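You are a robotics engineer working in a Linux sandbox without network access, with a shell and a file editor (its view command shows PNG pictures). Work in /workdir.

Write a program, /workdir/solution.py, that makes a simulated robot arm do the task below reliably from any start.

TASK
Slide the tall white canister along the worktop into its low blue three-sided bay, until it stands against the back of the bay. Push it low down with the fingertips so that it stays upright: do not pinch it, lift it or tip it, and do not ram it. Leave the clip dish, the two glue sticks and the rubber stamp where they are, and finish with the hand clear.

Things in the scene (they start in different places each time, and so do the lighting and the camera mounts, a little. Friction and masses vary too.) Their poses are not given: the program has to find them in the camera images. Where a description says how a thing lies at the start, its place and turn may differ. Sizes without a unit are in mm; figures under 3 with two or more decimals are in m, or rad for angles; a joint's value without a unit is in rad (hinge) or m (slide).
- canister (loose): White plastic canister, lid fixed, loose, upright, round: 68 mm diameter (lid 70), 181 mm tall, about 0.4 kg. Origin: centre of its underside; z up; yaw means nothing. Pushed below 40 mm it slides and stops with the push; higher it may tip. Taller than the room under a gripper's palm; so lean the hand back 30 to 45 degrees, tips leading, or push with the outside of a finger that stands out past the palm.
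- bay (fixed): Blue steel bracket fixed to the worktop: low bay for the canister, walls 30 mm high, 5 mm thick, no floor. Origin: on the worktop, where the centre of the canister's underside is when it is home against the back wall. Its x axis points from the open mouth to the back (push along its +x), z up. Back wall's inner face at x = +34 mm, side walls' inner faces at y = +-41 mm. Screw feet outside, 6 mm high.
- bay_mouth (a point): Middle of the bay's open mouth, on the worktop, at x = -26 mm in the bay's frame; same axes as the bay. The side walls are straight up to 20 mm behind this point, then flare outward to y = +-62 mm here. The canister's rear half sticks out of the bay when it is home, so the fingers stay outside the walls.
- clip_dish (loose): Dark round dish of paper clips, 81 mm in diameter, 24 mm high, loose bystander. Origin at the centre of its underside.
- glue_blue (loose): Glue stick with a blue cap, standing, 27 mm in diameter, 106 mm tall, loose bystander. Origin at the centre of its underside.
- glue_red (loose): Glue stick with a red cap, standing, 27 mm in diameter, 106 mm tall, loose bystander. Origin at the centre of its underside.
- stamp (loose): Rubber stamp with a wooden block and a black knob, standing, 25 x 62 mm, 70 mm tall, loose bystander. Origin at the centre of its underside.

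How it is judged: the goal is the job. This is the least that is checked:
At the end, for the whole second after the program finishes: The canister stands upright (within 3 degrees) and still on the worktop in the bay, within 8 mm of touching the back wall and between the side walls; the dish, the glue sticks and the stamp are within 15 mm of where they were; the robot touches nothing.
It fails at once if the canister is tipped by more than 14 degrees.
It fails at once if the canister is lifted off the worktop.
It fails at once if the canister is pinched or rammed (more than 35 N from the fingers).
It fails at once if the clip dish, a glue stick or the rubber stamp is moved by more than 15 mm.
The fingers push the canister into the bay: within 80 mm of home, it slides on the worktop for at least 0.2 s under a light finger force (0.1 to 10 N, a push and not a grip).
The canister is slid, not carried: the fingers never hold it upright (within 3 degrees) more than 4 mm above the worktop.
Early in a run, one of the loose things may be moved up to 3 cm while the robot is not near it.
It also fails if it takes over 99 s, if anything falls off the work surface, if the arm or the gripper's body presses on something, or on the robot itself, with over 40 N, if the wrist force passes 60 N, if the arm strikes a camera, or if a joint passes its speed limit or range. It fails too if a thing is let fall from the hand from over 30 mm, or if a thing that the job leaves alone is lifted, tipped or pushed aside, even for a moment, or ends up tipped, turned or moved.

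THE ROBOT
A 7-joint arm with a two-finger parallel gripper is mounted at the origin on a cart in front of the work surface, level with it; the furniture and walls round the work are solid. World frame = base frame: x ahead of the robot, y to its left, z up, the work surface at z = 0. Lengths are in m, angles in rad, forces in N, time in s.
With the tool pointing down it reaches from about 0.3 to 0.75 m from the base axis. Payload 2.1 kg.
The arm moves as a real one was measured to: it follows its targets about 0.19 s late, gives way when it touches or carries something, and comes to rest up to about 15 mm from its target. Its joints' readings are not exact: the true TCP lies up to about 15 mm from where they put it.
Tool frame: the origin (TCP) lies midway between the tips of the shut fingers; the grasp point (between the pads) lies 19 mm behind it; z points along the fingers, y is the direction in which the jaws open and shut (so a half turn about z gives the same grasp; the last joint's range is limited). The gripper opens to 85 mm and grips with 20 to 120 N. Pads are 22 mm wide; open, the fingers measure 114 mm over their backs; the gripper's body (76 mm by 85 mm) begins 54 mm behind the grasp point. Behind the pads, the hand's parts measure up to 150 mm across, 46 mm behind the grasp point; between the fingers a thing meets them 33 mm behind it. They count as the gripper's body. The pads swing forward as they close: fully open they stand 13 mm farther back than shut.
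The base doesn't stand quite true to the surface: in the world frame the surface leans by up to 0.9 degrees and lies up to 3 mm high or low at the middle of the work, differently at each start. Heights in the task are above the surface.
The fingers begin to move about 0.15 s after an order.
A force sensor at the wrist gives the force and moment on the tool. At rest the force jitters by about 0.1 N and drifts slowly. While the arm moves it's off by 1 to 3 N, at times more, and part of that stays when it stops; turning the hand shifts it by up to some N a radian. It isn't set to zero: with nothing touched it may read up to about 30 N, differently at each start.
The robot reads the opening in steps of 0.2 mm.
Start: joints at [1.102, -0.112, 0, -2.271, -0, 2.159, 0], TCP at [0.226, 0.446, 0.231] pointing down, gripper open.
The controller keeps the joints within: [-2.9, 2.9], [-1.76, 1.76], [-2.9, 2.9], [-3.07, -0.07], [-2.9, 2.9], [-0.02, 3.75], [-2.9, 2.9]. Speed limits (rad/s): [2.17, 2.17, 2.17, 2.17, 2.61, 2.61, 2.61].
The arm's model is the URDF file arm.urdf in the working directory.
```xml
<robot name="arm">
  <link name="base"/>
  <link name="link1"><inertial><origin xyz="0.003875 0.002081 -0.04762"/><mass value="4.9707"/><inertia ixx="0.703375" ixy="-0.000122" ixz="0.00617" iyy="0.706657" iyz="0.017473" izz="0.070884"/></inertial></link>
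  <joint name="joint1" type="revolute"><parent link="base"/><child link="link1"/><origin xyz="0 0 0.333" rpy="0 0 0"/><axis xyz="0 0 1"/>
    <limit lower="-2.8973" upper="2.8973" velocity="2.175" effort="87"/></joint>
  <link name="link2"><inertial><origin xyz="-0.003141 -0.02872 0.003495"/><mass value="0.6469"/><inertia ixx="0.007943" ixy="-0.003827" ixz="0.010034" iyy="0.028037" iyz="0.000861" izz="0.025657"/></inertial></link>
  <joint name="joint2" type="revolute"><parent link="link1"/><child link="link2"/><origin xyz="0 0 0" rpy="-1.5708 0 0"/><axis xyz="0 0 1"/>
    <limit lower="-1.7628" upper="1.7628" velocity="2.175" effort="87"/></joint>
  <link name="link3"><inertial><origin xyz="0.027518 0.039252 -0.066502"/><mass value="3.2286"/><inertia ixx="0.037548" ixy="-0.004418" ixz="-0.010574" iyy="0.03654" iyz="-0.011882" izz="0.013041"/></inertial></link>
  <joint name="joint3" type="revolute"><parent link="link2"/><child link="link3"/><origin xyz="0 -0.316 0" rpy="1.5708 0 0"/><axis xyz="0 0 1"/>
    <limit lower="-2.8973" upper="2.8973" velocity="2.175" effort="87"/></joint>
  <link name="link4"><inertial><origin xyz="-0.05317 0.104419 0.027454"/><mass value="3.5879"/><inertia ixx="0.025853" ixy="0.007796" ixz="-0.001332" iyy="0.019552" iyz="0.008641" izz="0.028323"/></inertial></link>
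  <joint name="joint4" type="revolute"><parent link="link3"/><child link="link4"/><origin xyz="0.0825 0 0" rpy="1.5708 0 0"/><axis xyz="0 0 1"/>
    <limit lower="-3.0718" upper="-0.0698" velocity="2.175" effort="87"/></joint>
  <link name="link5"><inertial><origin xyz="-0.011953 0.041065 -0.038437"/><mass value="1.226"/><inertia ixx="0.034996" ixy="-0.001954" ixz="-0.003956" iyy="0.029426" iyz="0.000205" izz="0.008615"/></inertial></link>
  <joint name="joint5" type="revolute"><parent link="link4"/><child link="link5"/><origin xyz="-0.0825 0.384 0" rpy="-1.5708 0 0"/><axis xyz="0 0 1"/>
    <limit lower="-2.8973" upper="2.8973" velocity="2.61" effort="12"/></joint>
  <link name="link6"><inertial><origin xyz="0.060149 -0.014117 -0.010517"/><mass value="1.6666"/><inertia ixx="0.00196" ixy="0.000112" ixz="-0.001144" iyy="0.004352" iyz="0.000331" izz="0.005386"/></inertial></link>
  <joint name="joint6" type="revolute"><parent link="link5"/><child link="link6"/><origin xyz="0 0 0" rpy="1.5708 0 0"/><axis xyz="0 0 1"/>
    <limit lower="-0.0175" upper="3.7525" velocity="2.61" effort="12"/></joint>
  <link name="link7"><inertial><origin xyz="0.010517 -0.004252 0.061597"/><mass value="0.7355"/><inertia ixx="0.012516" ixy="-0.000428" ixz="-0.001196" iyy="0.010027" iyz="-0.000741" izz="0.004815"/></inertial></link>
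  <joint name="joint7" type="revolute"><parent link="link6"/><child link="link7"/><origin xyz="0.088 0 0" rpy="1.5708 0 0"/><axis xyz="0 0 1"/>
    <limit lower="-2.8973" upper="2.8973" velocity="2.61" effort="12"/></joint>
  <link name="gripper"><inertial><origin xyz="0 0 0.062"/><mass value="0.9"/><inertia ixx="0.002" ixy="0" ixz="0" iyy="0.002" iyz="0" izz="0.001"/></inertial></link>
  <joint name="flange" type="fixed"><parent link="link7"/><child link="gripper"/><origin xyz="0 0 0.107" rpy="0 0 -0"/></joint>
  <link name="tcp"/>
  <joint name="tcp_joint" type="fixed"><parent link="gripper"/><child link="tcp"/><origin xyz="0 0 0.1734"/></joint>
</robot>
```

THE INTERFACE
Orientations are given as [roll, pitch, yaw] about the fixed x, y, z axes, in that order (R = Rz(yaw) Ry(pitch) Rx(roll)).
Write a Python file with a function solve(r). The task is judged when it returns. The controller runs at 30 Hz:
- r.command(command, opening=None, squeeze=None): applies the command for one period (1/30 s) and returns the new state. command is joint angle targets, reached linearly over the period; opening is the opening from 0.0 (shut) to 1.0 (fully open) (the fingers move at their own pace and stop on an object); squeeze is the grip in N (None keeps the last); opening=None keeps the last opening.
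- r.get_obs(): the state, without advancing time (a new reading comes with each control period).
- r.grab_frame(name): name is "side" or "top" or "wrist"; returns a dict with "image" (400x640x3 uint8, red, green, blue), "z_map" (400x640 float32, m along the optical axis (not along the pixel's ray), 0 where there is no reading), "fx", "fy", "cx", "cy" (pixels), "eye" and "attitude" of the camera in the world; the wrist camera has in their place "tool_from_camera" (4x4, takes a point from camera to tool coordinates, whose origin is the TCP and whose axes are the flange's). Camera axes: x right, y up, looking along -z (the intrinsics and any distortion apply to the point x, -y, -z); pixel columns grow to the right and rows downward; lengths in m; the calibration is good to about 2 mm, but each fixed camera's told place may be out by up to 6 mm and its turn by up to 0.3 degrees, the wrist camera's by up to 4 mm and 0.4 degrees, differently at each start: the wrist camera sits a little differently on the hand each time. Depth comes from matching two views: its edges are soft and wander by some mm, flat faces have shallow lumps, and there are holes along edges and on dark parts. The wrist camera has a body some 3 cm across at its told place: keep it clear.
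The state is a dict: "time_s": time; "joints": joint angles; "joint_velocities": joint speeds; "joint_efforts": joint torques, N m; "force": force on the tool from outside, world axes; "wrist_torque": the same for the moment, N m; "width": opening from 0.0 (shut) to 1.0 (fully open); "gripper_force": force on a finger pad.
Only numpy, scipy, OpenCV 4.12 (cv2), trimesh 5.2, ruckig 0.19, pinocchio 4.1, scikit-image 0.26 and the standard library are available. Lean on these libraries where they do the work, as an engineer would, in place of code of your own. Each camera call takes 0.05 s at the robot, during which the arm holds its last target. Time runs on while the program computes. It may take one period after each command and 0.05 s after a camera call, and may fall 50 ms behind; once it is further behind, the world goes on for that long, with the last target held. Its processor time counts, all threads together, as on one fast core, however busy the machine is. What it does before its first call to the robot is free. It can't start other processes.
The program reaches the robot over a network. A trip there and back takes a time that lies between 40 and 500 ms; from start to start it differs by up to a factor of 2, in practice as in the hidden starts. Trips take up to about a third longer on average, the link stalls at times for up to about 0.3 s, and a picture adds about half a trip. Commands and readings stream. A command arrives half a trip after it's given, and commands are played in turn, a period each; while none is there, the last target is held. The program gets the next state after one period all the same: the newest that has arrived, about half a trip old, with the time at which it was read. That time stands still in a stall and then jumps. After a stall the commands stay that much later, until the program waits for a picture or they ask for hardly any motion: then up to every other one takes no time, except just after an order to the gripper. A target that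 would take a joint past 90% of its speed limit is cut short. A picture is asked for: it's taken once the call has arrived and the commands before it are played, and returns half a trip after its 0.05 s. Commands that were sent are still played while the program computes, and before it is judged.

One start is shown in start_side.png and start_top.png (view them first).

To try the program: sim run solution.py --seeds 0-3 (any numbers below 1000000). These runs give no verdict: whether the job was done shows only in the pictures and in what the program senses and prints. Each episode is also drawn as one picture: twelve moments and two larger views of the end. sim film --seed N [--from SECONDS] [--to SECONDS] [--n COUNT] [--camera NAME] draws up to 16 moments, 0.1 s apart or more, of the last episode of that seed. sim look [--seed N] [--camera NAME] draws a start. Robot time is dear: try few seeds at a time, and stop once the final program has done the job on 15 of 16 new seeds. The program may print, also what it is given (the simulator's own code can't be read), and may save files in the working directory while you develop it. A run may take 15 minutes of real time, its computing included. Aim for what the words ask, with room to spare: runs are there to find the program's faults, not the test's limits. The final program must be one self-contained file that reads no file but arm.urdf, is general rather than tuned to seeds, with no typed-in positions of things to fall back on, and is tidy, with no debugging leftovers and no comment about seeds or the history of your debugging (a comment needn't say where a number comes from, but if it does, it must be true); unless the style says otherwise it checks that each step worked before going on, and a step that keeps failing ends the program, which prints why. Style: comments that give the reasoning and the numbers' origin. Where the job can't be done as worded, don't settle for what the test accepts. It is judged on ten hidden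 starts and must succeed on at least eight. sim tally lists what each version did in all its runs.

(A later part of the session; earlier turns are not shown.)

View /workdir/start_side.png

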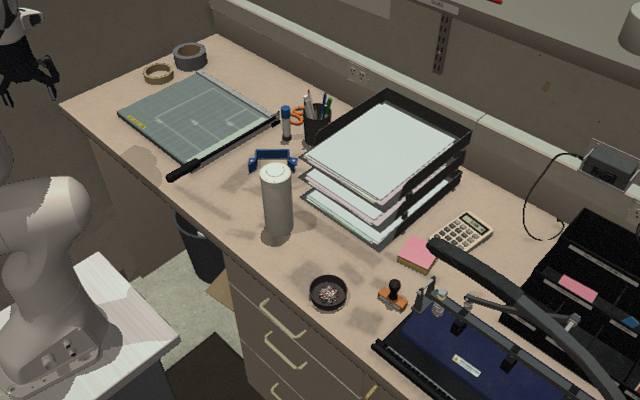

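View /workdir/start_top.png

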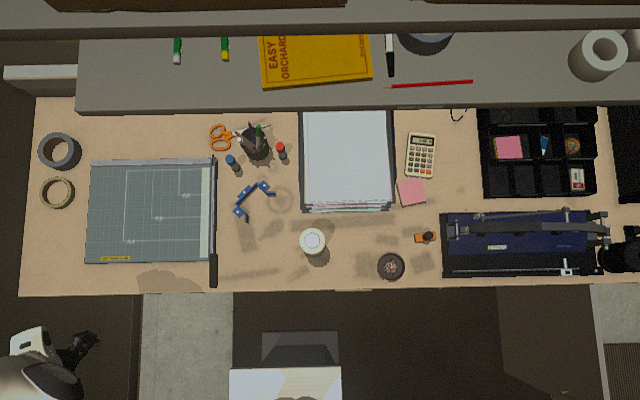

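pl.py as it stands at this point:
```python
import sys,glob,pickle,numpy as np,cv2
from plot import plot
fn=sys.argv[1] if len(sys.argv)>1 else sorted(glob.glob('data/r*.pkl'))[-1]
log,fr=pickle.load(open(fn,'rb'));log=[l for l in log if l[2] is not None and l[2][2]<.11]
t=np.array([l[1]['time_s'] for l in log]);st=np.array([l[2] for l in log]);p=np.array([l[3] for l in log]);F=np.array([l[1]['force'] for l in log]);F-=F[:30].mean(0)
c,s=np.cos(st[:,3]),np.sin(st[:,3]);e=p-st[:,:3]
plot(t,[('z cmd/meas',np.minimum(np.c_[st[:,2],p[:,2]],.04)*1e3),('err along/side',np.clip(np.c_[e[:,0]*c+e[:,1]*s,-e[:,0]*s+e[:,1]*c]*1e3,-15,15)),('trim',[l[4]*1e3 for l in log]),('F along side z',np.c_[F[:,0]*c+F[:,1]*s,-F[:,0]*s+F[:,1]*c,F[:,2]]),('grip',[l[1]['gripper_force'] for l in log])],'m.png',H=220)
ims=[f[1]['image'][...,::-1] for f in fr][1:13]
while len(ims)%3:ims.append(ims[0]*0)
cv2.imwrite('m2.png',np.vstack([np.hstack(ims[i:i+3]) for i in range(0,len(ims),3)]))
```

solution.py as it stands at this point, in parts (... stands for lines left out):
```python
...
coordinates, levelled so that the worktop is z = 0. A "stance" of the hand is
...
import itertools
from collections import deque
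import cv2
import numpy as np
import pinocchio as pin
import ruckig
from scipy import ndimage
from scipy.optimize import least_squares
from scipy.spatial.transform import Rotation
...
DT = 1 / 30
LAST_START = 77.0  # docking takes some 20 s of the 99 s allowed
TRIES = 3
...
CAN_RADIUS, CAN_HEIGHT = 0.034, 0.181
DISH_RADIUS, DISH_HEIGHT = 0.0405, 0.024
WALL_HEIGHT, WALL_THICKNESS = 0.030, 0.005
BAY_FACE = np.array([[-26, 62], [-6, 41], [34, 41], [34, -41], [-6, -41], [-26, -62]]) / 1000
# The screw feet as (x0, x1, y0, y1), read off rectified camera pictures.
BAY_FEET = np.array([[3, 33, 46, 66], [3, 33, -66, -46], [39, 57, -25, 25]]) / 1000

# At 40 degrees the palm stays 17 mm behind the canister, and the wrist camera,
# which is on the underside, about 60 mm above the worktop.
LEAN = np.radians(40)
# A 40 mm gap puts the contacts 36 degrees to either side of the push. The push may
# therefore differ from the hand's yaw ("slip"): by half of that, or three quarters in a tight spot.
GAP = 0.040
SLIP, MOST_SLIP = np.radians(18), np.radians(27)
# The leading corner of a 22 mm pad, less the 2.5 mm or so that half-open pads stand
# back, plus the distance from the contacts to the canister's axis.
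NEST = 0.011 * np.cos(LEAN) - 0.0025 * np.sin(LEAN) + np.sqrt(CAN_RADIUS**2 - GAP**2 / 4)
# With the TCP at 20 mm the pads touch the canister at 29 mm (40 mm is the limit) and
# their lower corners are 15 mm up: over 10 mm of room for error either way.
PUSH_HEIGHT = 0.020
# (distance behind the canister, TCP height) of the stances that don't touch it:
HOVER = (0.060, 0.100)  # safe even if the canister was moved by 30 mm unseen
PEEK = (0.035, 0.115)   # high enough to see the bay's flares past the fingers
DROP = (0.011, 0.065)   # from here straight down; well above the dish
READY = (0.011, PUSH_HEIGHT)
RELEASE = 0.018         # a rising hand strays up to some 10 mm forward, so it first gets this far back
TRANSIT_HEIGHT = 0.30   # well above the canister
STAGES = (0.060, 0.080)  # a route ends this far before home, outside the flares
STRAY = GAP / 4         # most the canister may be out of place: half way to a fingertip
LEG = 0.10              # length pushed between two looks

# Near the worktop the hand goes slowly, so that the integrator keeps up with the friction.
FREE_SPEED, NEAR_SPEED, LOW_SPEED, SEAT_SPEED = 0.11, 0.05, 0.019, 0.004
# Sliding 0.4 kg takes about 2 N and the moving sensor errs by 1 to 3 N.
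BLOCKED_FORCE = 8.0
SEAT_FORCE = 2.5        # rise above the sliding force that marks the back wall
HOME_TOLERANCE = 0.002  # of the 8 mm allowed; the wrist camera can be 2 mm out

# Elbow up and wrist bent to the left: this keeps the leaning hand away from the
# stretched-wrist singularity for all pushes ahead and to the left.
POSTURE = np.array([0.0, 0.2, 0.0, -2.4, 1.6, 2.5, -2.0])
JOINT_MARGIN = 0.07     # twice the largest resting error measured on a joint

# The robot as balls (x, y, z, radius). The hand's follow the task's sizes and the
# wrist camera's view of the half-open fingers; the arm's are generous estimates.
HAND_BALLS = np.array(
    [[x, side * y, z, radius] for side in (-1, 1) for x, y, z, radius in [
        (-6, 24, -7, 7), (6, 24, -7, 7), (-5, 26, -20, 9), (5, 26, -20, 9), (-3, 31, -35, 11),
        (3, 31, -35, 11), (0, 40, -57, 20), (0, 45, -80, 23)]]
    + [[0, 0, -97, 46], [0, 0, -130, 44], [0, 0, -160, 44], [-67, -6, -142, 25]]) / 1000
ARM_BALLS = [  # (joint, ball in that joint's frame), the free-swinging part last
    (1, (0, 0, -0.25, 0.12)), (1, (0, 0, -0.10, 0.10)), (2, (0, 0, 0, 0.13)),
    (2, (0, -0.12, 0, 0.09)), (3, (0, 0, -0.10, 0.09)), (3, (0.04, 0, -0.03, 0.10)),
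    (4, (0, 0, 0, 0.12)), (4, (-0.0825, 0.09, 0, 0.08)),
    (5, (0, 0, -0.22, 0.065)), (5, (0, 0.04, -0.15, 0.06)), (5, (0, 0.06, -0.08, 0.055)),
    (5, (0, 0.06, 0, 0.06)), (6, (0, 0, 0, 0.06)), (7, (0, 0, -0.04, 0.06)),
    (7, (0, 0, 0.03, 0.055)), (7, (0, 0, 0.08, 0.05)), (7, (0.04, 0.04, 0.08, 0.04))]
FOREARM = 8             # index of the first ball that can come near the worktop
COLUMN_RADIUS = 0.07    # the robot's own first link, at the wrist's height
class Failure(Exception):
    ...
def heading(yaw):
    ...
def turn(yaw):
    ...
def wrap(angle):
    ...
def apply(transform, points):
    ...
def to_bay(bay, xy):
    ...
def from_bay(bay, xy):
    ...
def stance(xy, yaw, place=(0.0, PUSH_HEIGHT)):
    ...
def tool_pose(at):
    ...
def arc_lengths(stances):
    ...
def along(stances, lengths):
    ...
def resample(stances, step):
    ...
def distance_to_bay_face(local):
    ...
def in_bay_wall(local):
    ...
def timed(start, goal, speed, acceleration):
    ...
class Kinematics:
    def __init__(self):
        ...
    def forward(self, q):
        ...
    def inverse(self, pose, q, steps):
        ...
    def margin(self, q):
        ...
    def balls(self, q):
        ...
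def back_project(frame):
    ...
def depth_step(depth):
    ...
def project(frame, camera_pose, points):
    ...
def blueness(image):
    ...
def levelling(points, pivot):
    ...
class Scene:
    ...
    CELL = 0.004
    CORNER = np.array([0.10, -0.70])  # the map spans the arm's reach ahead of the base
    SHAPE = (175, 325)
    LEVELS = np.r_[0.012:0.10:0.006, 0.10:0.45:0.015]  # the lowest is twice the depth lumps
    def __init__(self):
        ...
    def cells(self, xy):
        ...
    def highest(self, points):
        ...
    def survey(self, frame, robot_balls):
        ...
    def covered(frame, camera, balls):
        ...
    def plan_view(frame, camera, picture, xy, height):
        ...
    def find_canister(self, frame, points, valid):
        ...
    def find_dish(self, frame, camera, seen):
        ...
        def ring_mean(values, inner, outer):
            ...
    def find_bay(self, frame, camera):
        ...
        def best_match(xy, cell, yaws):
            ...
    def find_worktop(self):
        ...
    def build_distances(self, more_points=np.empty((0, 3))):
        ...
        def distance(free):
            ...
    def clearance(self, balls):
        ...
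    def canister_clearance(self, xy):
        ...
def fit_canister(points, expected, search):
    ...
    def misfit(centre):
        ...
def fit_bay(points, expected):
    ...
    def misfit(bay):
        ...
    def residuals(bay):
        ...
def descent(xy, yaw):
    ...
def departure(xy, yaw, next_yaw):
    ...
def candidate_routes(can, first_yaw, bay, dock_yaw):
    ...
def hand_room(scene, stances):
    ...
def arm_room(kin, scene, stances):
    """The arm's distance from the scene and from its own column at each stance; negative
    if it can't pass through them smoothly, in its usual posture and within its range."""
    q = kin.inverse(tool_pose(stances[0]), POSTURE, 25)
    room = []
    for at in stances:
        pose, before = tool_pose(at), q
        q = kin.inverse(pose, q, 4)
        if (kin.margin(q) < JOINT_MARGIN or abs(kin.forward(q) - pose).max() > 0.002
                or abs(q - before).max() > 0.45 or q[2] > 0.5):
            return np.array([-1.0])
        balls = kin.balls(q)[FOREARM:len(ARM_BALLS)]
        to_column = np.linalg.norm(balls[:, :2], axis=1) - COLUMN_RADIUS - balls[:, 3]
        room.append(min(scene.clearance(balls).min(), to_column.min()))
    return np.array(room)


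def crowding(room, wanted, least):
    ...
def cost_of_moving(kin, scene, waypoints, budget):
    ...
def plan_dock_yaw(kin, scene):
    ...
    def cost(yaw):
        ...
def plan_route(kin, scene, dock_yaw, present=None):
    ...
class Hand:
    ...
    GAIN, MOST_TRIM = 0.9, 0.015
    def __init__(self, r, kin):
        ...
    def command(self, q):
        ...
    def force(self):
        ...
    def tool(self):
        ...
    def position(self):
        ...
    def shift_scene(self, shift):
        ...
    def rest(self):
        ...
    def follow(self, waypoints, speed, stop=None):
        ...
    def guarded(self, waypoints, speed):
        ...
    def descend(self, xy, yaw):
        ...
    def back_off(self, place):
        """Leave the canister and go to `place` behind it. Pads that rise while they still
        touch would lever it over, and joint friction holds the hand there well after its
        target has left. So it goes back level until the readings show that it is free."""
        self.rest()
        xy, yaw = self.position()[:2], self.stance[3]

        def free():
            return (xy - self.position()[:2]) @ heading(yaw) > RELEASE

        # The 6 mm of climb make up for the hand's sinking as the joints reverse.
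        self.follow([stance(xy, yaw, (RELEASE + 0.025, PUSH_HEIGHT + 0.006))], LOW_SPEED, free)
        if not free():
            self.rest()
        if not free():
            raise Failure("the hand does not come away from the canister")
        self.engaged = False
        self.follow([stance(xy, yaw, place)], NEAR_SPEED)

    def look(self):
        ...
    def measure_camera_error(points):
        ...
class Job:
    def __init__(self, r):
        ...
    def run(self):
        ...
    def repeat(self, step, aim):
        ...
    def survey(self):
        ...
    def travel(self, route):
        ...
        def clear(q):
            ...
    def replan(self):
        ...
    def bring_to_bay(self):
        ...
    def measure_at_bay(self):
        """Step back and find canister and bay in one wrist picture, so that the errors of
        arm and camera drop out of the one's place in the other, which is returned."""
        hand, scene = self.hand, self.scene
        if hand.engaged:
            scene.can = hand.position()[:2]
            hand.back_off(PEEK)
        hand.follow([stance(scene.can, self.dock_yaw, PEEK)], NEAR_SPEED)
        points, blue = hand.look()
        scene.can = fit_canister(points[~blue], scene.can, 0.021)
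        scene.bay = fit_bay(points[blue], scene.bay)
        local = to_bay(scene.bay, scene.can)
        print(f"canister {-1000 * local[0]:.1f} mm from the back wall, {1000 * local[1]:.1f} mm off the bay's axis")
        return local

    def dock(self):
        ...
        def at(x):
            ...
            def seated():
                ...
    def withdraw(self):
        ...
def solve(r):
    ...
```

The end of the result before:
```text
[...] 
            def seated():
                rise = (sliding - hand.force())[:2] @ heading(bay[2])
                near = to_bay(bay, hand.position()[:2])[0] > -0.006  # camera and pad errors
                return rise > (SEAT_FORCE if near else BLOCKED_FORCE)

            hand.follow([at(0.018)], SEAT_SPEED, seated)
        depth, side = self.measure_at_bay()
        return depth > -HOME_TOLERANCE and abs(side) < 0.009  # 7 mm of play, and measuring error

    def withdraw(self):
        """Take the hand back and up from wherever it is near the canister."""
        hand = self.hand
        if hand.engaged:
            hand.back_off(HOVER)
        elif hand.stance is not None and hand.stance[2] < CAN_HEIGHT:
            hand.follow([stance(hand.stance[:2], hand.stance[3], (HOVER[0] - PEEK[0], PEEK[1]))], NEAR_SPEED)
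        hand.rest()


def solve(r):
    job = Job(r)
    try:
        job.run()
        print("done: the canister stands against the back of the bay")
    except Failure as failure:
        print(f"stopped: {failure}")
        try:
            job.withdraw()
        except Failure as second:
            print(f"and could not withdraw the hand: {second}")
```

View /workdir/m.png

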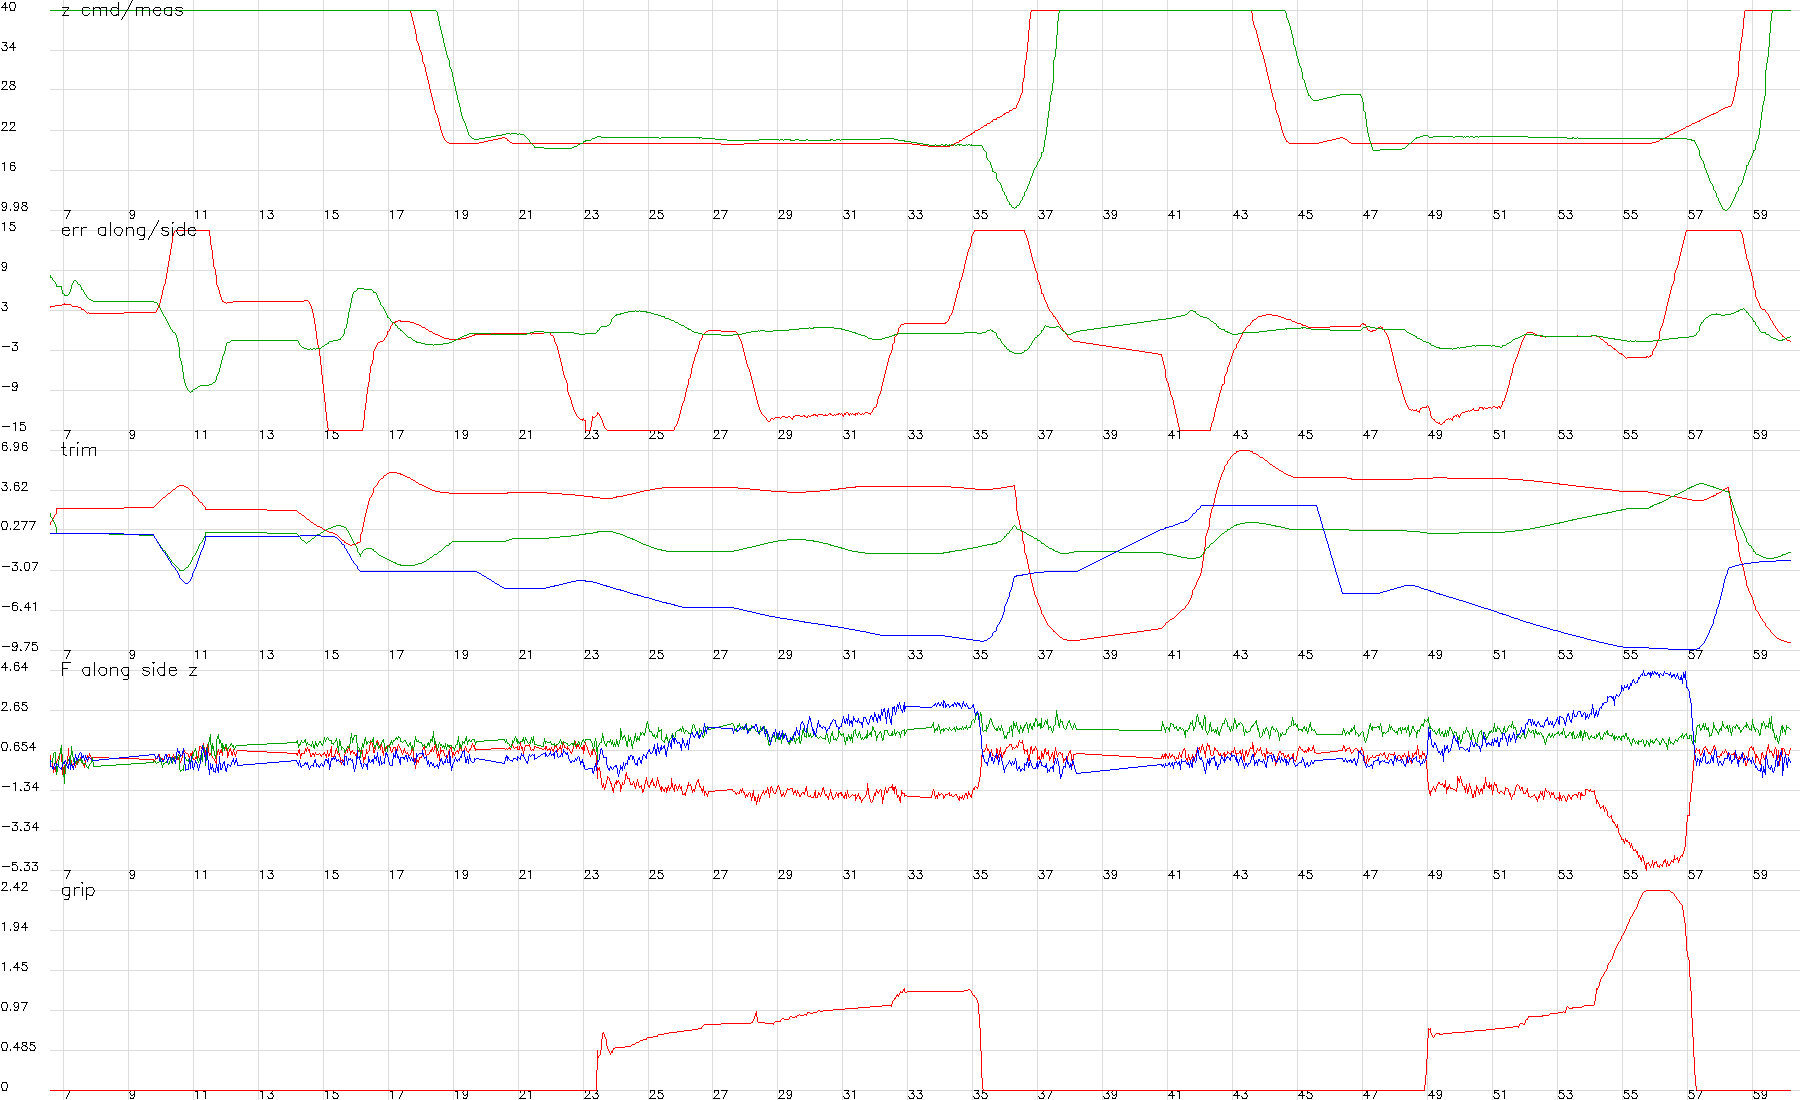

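```bash
cd /workdir; python3 - <<'E'
exec(open('ed.py').read())
rep('''        # The 6 mm of climb make up for the hand's sinking as the joints reverse.
        self.follow([stance(xy, yaw, (RELEASE + 0.025, PUSH_HEIGHT + 0.006))], LOW_SPEED, free)
''','''        # Friction that held the hand up on the way in holds it down on the way out, so it
        # would sink by about twice the downward trim. Most of that is added to the target.
        climb = np.clip(-1.5 * self.trim[2], 0, 0.015)
        self.follow([stance(xy, yaw, (RELEASE + 0.025, PUSH_HEIGHT + climb))], LOW_SPEED, free)
''')
rep("# a rising hand strays up to some 10 mm forward, so it first gets this far back","# a rising hand can stray over 10 mm forward, so it first gets this far back")
rep('''# Elbow up and wrist bent to the left: this keeps the leaning hand away from the
# stretched-wrist singularity for all pushes ahead and to the left.''','''# Elbow up and wrist bent sideways: this keeps the leaning hand away from the
# stretched-wrist singularity when it pushes ahead and to the left.''')
rep("the arm's are generous estimates","the arm's are estimates")
rep('''        if (kin.margin(q) < JOINT_MARGIN or abs(kin.forward(q) - pose).max() > 0.002
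                or abs(q - before).max() > 0.45 or q[2] > 0.5):
''','''        reached = kin.margin(q) > JOINT_MARGIN and abs(kin.forward(q) - pose).max() < 0.002
        smooth = abs(q - before).max() < 0.45  # per 20 mm: about 1.1 rad/s at NEAR_SPEED
        usual = q[2] < 0.5                     # beyond this the elbow has flipped to the other side
        if not (reached and smooth and usual):
''')
rep('''        print(f"canister {-1000 * local[0]:.1f} mm from the back wall''','''        print(f"canister {-1000 * local[0]:.1f} mm from the back wall''')
rep('''# therefore differ from the hand's yaw ("slip"): by half of that, or three quarters in a tight spot.''','''# therefore differ from the hand's yaw ("slip"): by half of that, or by three quarters
# in a tight spot.''')
save()
E
python3 t6.py 1 | tail -5; sim run solution.py --seeds 1000-1003
```

```text
100 [[ 73.   34.   18.   18.    2.   10.   13.  -18.    0.1]
 [ 96.   47.9  23.   23.   12.8  17.8  15.  -12.3   0.2]
 [183.5  62.   32.5  32.   43.   33.   25.    0.    0.2]
 [265.1  75.1  44.   44.   69.   34.   27.    0.    0.3]
 [302.   88.   55.   46.   72.   35.   29.    6.    0.4]]
seed 1000: ran (96.62 s, 2.38 s of it while the program computed)
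  peaks (forces smoothed over 0.04 s; joint_speed as a share of its limit): {'wrist_N': 5.6, 'joint_speed': 0.38}
  printed:
    route: 199 mm, yaw 49 to 28, docking at 28 deg; room for the hand 18 mm, for the canister 33 mm
    route: 231 mm, yaw 21 to 28, docking at 28 deg; room for the hand 26 mm, for the canister 31 mm
    route: 230 mm, yaw 21 to 28, docking at 28 deg; room for the hand 25 mm, for the canister 32 mm
    the canister is 14 mm out of the notch
    route: 115 mm, yaw 77 to 28, docking at 28 deg; room for the hand 30 mm, for the canister 28 mm
    route: 115 mm, yaw 77 to 28, docking at 28 deg; room for the hand 30 mm, for the canister 28 mm
    canister 61.1 mm from the back wall, -3.8 mm off the bay's axis
    canister -2.4 mm from the back wall, -0.1 mm off the bay's axis
    done: the canister stands against the back of the bay
seed 1001: ran (61.93 s, 1.44 s of it while the program computed)
  peaks (forces smoothed over 0.04 s; joint_speed as a share of its limit): {'wrist_N': 7.38, 'joint_speed': 0.41}
  printed:
    route: 174 mm, yaw 52 to 45, docking at 44 deg; room for the hand 61 mm, for the canister 31 mm
    route: 146 mm, yaw 52 to 44, docking at 44 deg; room for the hand 68 mm, for the canister 31 mm
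    canister 70.0 mm from the back wall, 0.0 mm off the bay's axis
    canister -2.2 mm from the back wall, -0.2 mm off the bay's axis
    done: the canister stands against the back of the bay
seed 1002: ran (66.03 s, 1.62 s of it while the program computed)
  peaks (forces smoothed over 0.04 s; joint_speed as a share of its limit): {'wrist_N': 6.25, 'joint_speed': 0.38}
  printed:
    route: 143 mm, yaw 68 to 33, docking at 33 deg; room for the hand 67 mm, for the canister 31 mm
    route: 120 mm, yaw 47 to 33, docking at 33 deg; room for the hand 68 mm, for the canister 31 mm
    route: 120 mm, yaw 47 to 33, docking at 33 deg; room for the hand 68 mm, for the canister 33 mm
    canister 69.4 mm from the back wall, -1.9 mm off the bay's axis
    canister -2.4 mm from the back wall, -0.8 mm off the bay's axis
    done: the canister stands against the back of the bay
seed 1003: ran (37.55 s, 1.07 s of it while the program computed)
  peaks (forces smoothed over 0.04 s; joint_speed as a share of its limit): {'wrist_N': 2.87, 'joint_speed': 0.38}
  printed:
    route: 151 mm, yaw 61 to 40, docking at 40 deg; room for the hand 69 mm, for the canister 33 mm
    route: 167 mm, yaw 54 to 40, docking at 40 deg; room for the hand 55 mm, for the canister 33 mm
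    stopped: the wrist camera does not see the bay where it should be
seed 1000 drawn, picture: /workdir/pics/film_20_1000.png
seed 1001 drawn, picture: /workdir/pics/film_20_1001.png
seed 1002 drawn, picture: /workdir/pics/film_20_1002.png
seed 1003 drawn, picture: /workdir/pics/film_20_1003.png
4 run
```

```bash
cd /workdir; cat solution.py wrap.txt > dev.py; sim run dev.py --seeds 1000,1003; python3 pl.py
```

View /workdir/m.png

View /workdir/m2.png

```text
seed 1000: ran (96.54 s, 2.38 s of it while the program computed)
  peaks (forces smoothed over 0.04 s; joint_speed as a share of its limit): {'wrist_N': 5.73, 'joint_speed': 0.38}
  printed:
    [0.7]   can True [ 0.4437 -0.1589] dish [ 0.464 -0.276] bay [0.571 0.038 0.489]
    [1.0] route: 199 mm, yaw 49 to 28, docking at 28 deg; room for the hand 18 mm, for the canister 33 mm
    [9.5]   can True [ 0.4699 -0.1633] dish [ 0.464 -0.276] bay [0.571 0.038 0.489]
    [9.5]   fit-exp (hand frame) [-13.5  -6.6] z 108.0 base [ 0.1 -0.  -7.5] cam [-0.6  1.1  0. ]
    [9.8] route: 230 mm, yaw 21 to 28, docking at 28 deg; room for the hand 26 mm, for the canister 31 mm
    [13.8]   can True [ 0.4692 -0.1632] dish [ 0.464 -0.276] bay [0.571 0.038 0.489]
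    [13.8]   fit-exp (hand frame) [1.1 0.6] z 95.7 base [ -3.8 -14.5  -6.9] cam [-0.6  1.1  0. ]
    [14.1] route: 230 mm, yaw 21 to 28, docking at 28 deg; room for the hand 24 mm, for the canister 30 mm
    [20.5]   fit-exp (hand frame) [0.4 0.6] z 22.2 base [ -3.  -13.6  -7.5] cam [-0.6  1.1  0. ]
    [28.6]   fit-exp (hand frame) [ 1.1 -5.9] z 20.0 base [ -3.  -13.6  -8. ] cam [-0.6  1.1  0. ]
    [34.3]   fit-exp (hand frame) [  3.8 -13.4] z 19.8 base [ -2.9 -13.6  -8.4] cam [-0.6  1.1  0. ]
    [34.3] the canister is 14 mm out of the notch
    [41.2]   can True [ 0.5156 -0.0432] dish [ 0.464 -0.276] bay [0.571 0.038 0.489]
    [41.2]   fit-exp (hand frame) [ 3.6 -3.2] z 93.7 base [ -3.  -13.6  -7.6] cam [-0.6  1.1  0. ]
    [41.5] route: 115 mm, yaw 77 to 28, docking at 28 deg; room for the hand 30 mm, for the canister 27 mm
    [45.3]   can True [ 0.5155 -0.0434] dish [ 0.464 -0.276] bay [0.571 0.038 0.489]
    [45.4]   fit-exp (hand frame) [-0.1 -0.5] z 103.3 base [  1.7 -12.3  -7.8] cam [-0.6  1.1  0. ]
    [45.6] route: 115 mm, yaw 77 to 28, docking at 28 deg; room for the hand 30 mm, for the canister 27 mm
    [51.9]   fit-exp (hand frame) [ 0.  -0.2] z 24.4 base [  2.2 -12.5  -8.5] cam [-0.6  1.1  0. ]
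    [57.1]   fit-exp (hand frame) [-1.6 -1.3] z 14.8 base [  2.2 -12.5  -8.6] cam [-0.6  1.1  0. ]
    [63.7]   fit-exp (hand frame) [-1.9 -0.6] z 18.8 base [  2.2 -12.5  -7.9] cam [-0.6  1.1  0. ]
    [70.1]   fit-exp (hand frame) [-1.3 -1.2] z 117.8 base [  2.1 -12.5  -6.5] cam [-0.6  1.1  0. ]
    [70.2] canister 61.3 mm from the back wall, -4.3 mm off the bay's axis
    [76.1]   fit-exp (hand frame) [-0.6  0.6] z 31.6 base [  2.2 -12.5  -7.7] cam [-0.6  1.1  0. ]
    [92.9]   fit-exp (hand frame) [-2.5 -0.6] z 115.6 base [  2.1 -12.5  -6.3] cam [-0.6  1.1  0. ]
    [93.0] canister -2.4 mm from the back wall, 0.2 mm off the bay's axis
    [94.8] done: the canister stands against the back of the bay
    [94.8] bay [0.5691958  0.04035853 0.48513405]
    [94.8] data/r1799218926633.pkl
seed 1003: ran (37.56 s, 1.04 s of it while the program computed)
  peaks (forces smoothed over 0.04 s; joint_speed as a share of its limit): {'wrist_N': 2.85, 'joint_speed': 0.38}
  printed:
    [0.5]   can True [ 0.4586 -0.0822] dish [ 0.464 -0.3  ] bay [0.579 0.083 0.698]
    [0.8] route: 151 mm, yaw 61 to 40, docking at 40 deg; room for the hand 69 mm, for the canister 33 mm
    [8.3]   can True [ 0.4708 -0.1073] dish [ 0.464 -0.3  ] bay [0.579 0.083 0.698]
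    [8.3]   fit-exp (hand frame) [-12.2  -7.6] z 107.8 base [-0.  -0.  -0.3] cam [2.  0.8 0. ]
    [8.7] route: 167 mm, yaw 54 to 40, docking at 40 deg; room for the hand 55 mm, for the canister 33 mm
    [15.4]   fit-exp (hand frame) [-0.3  0.6] z 19.6 base [  0.8 -14.4  -0.4] cam [2.  0.8 0. ]
    [22.9]   fit-exp (hand frame) [-0.6 -0.1] z 19.3 base [  0.8 -14.4  -0.4] cam [2.  0.8 0. ]
    [28.2]   fit-exp (hand frame) [-0.5 -0.2] z 19.9 base [  0.8 -14.4  -0.1] cam [2.  0.8 0. ]
    [34.5]   fit-exp (hand frame) [ 0.3 -0.9] z 118.7 base [  0.8 -14.4   0.6] cam [2.  0.8 0. ]
    [34.5] stopped: the wrist camera does not see the bay where it should be
    [36.0] bay [0.579     0.083     0.6981317]
    [36.0] data/r1799218886226.pkl
seed 1000 drawn, picture: /workdir/pics/film_22_1000.png
seed 1003 drawn, picture: /workdir/pics/film_22_1003.png
2 run
```

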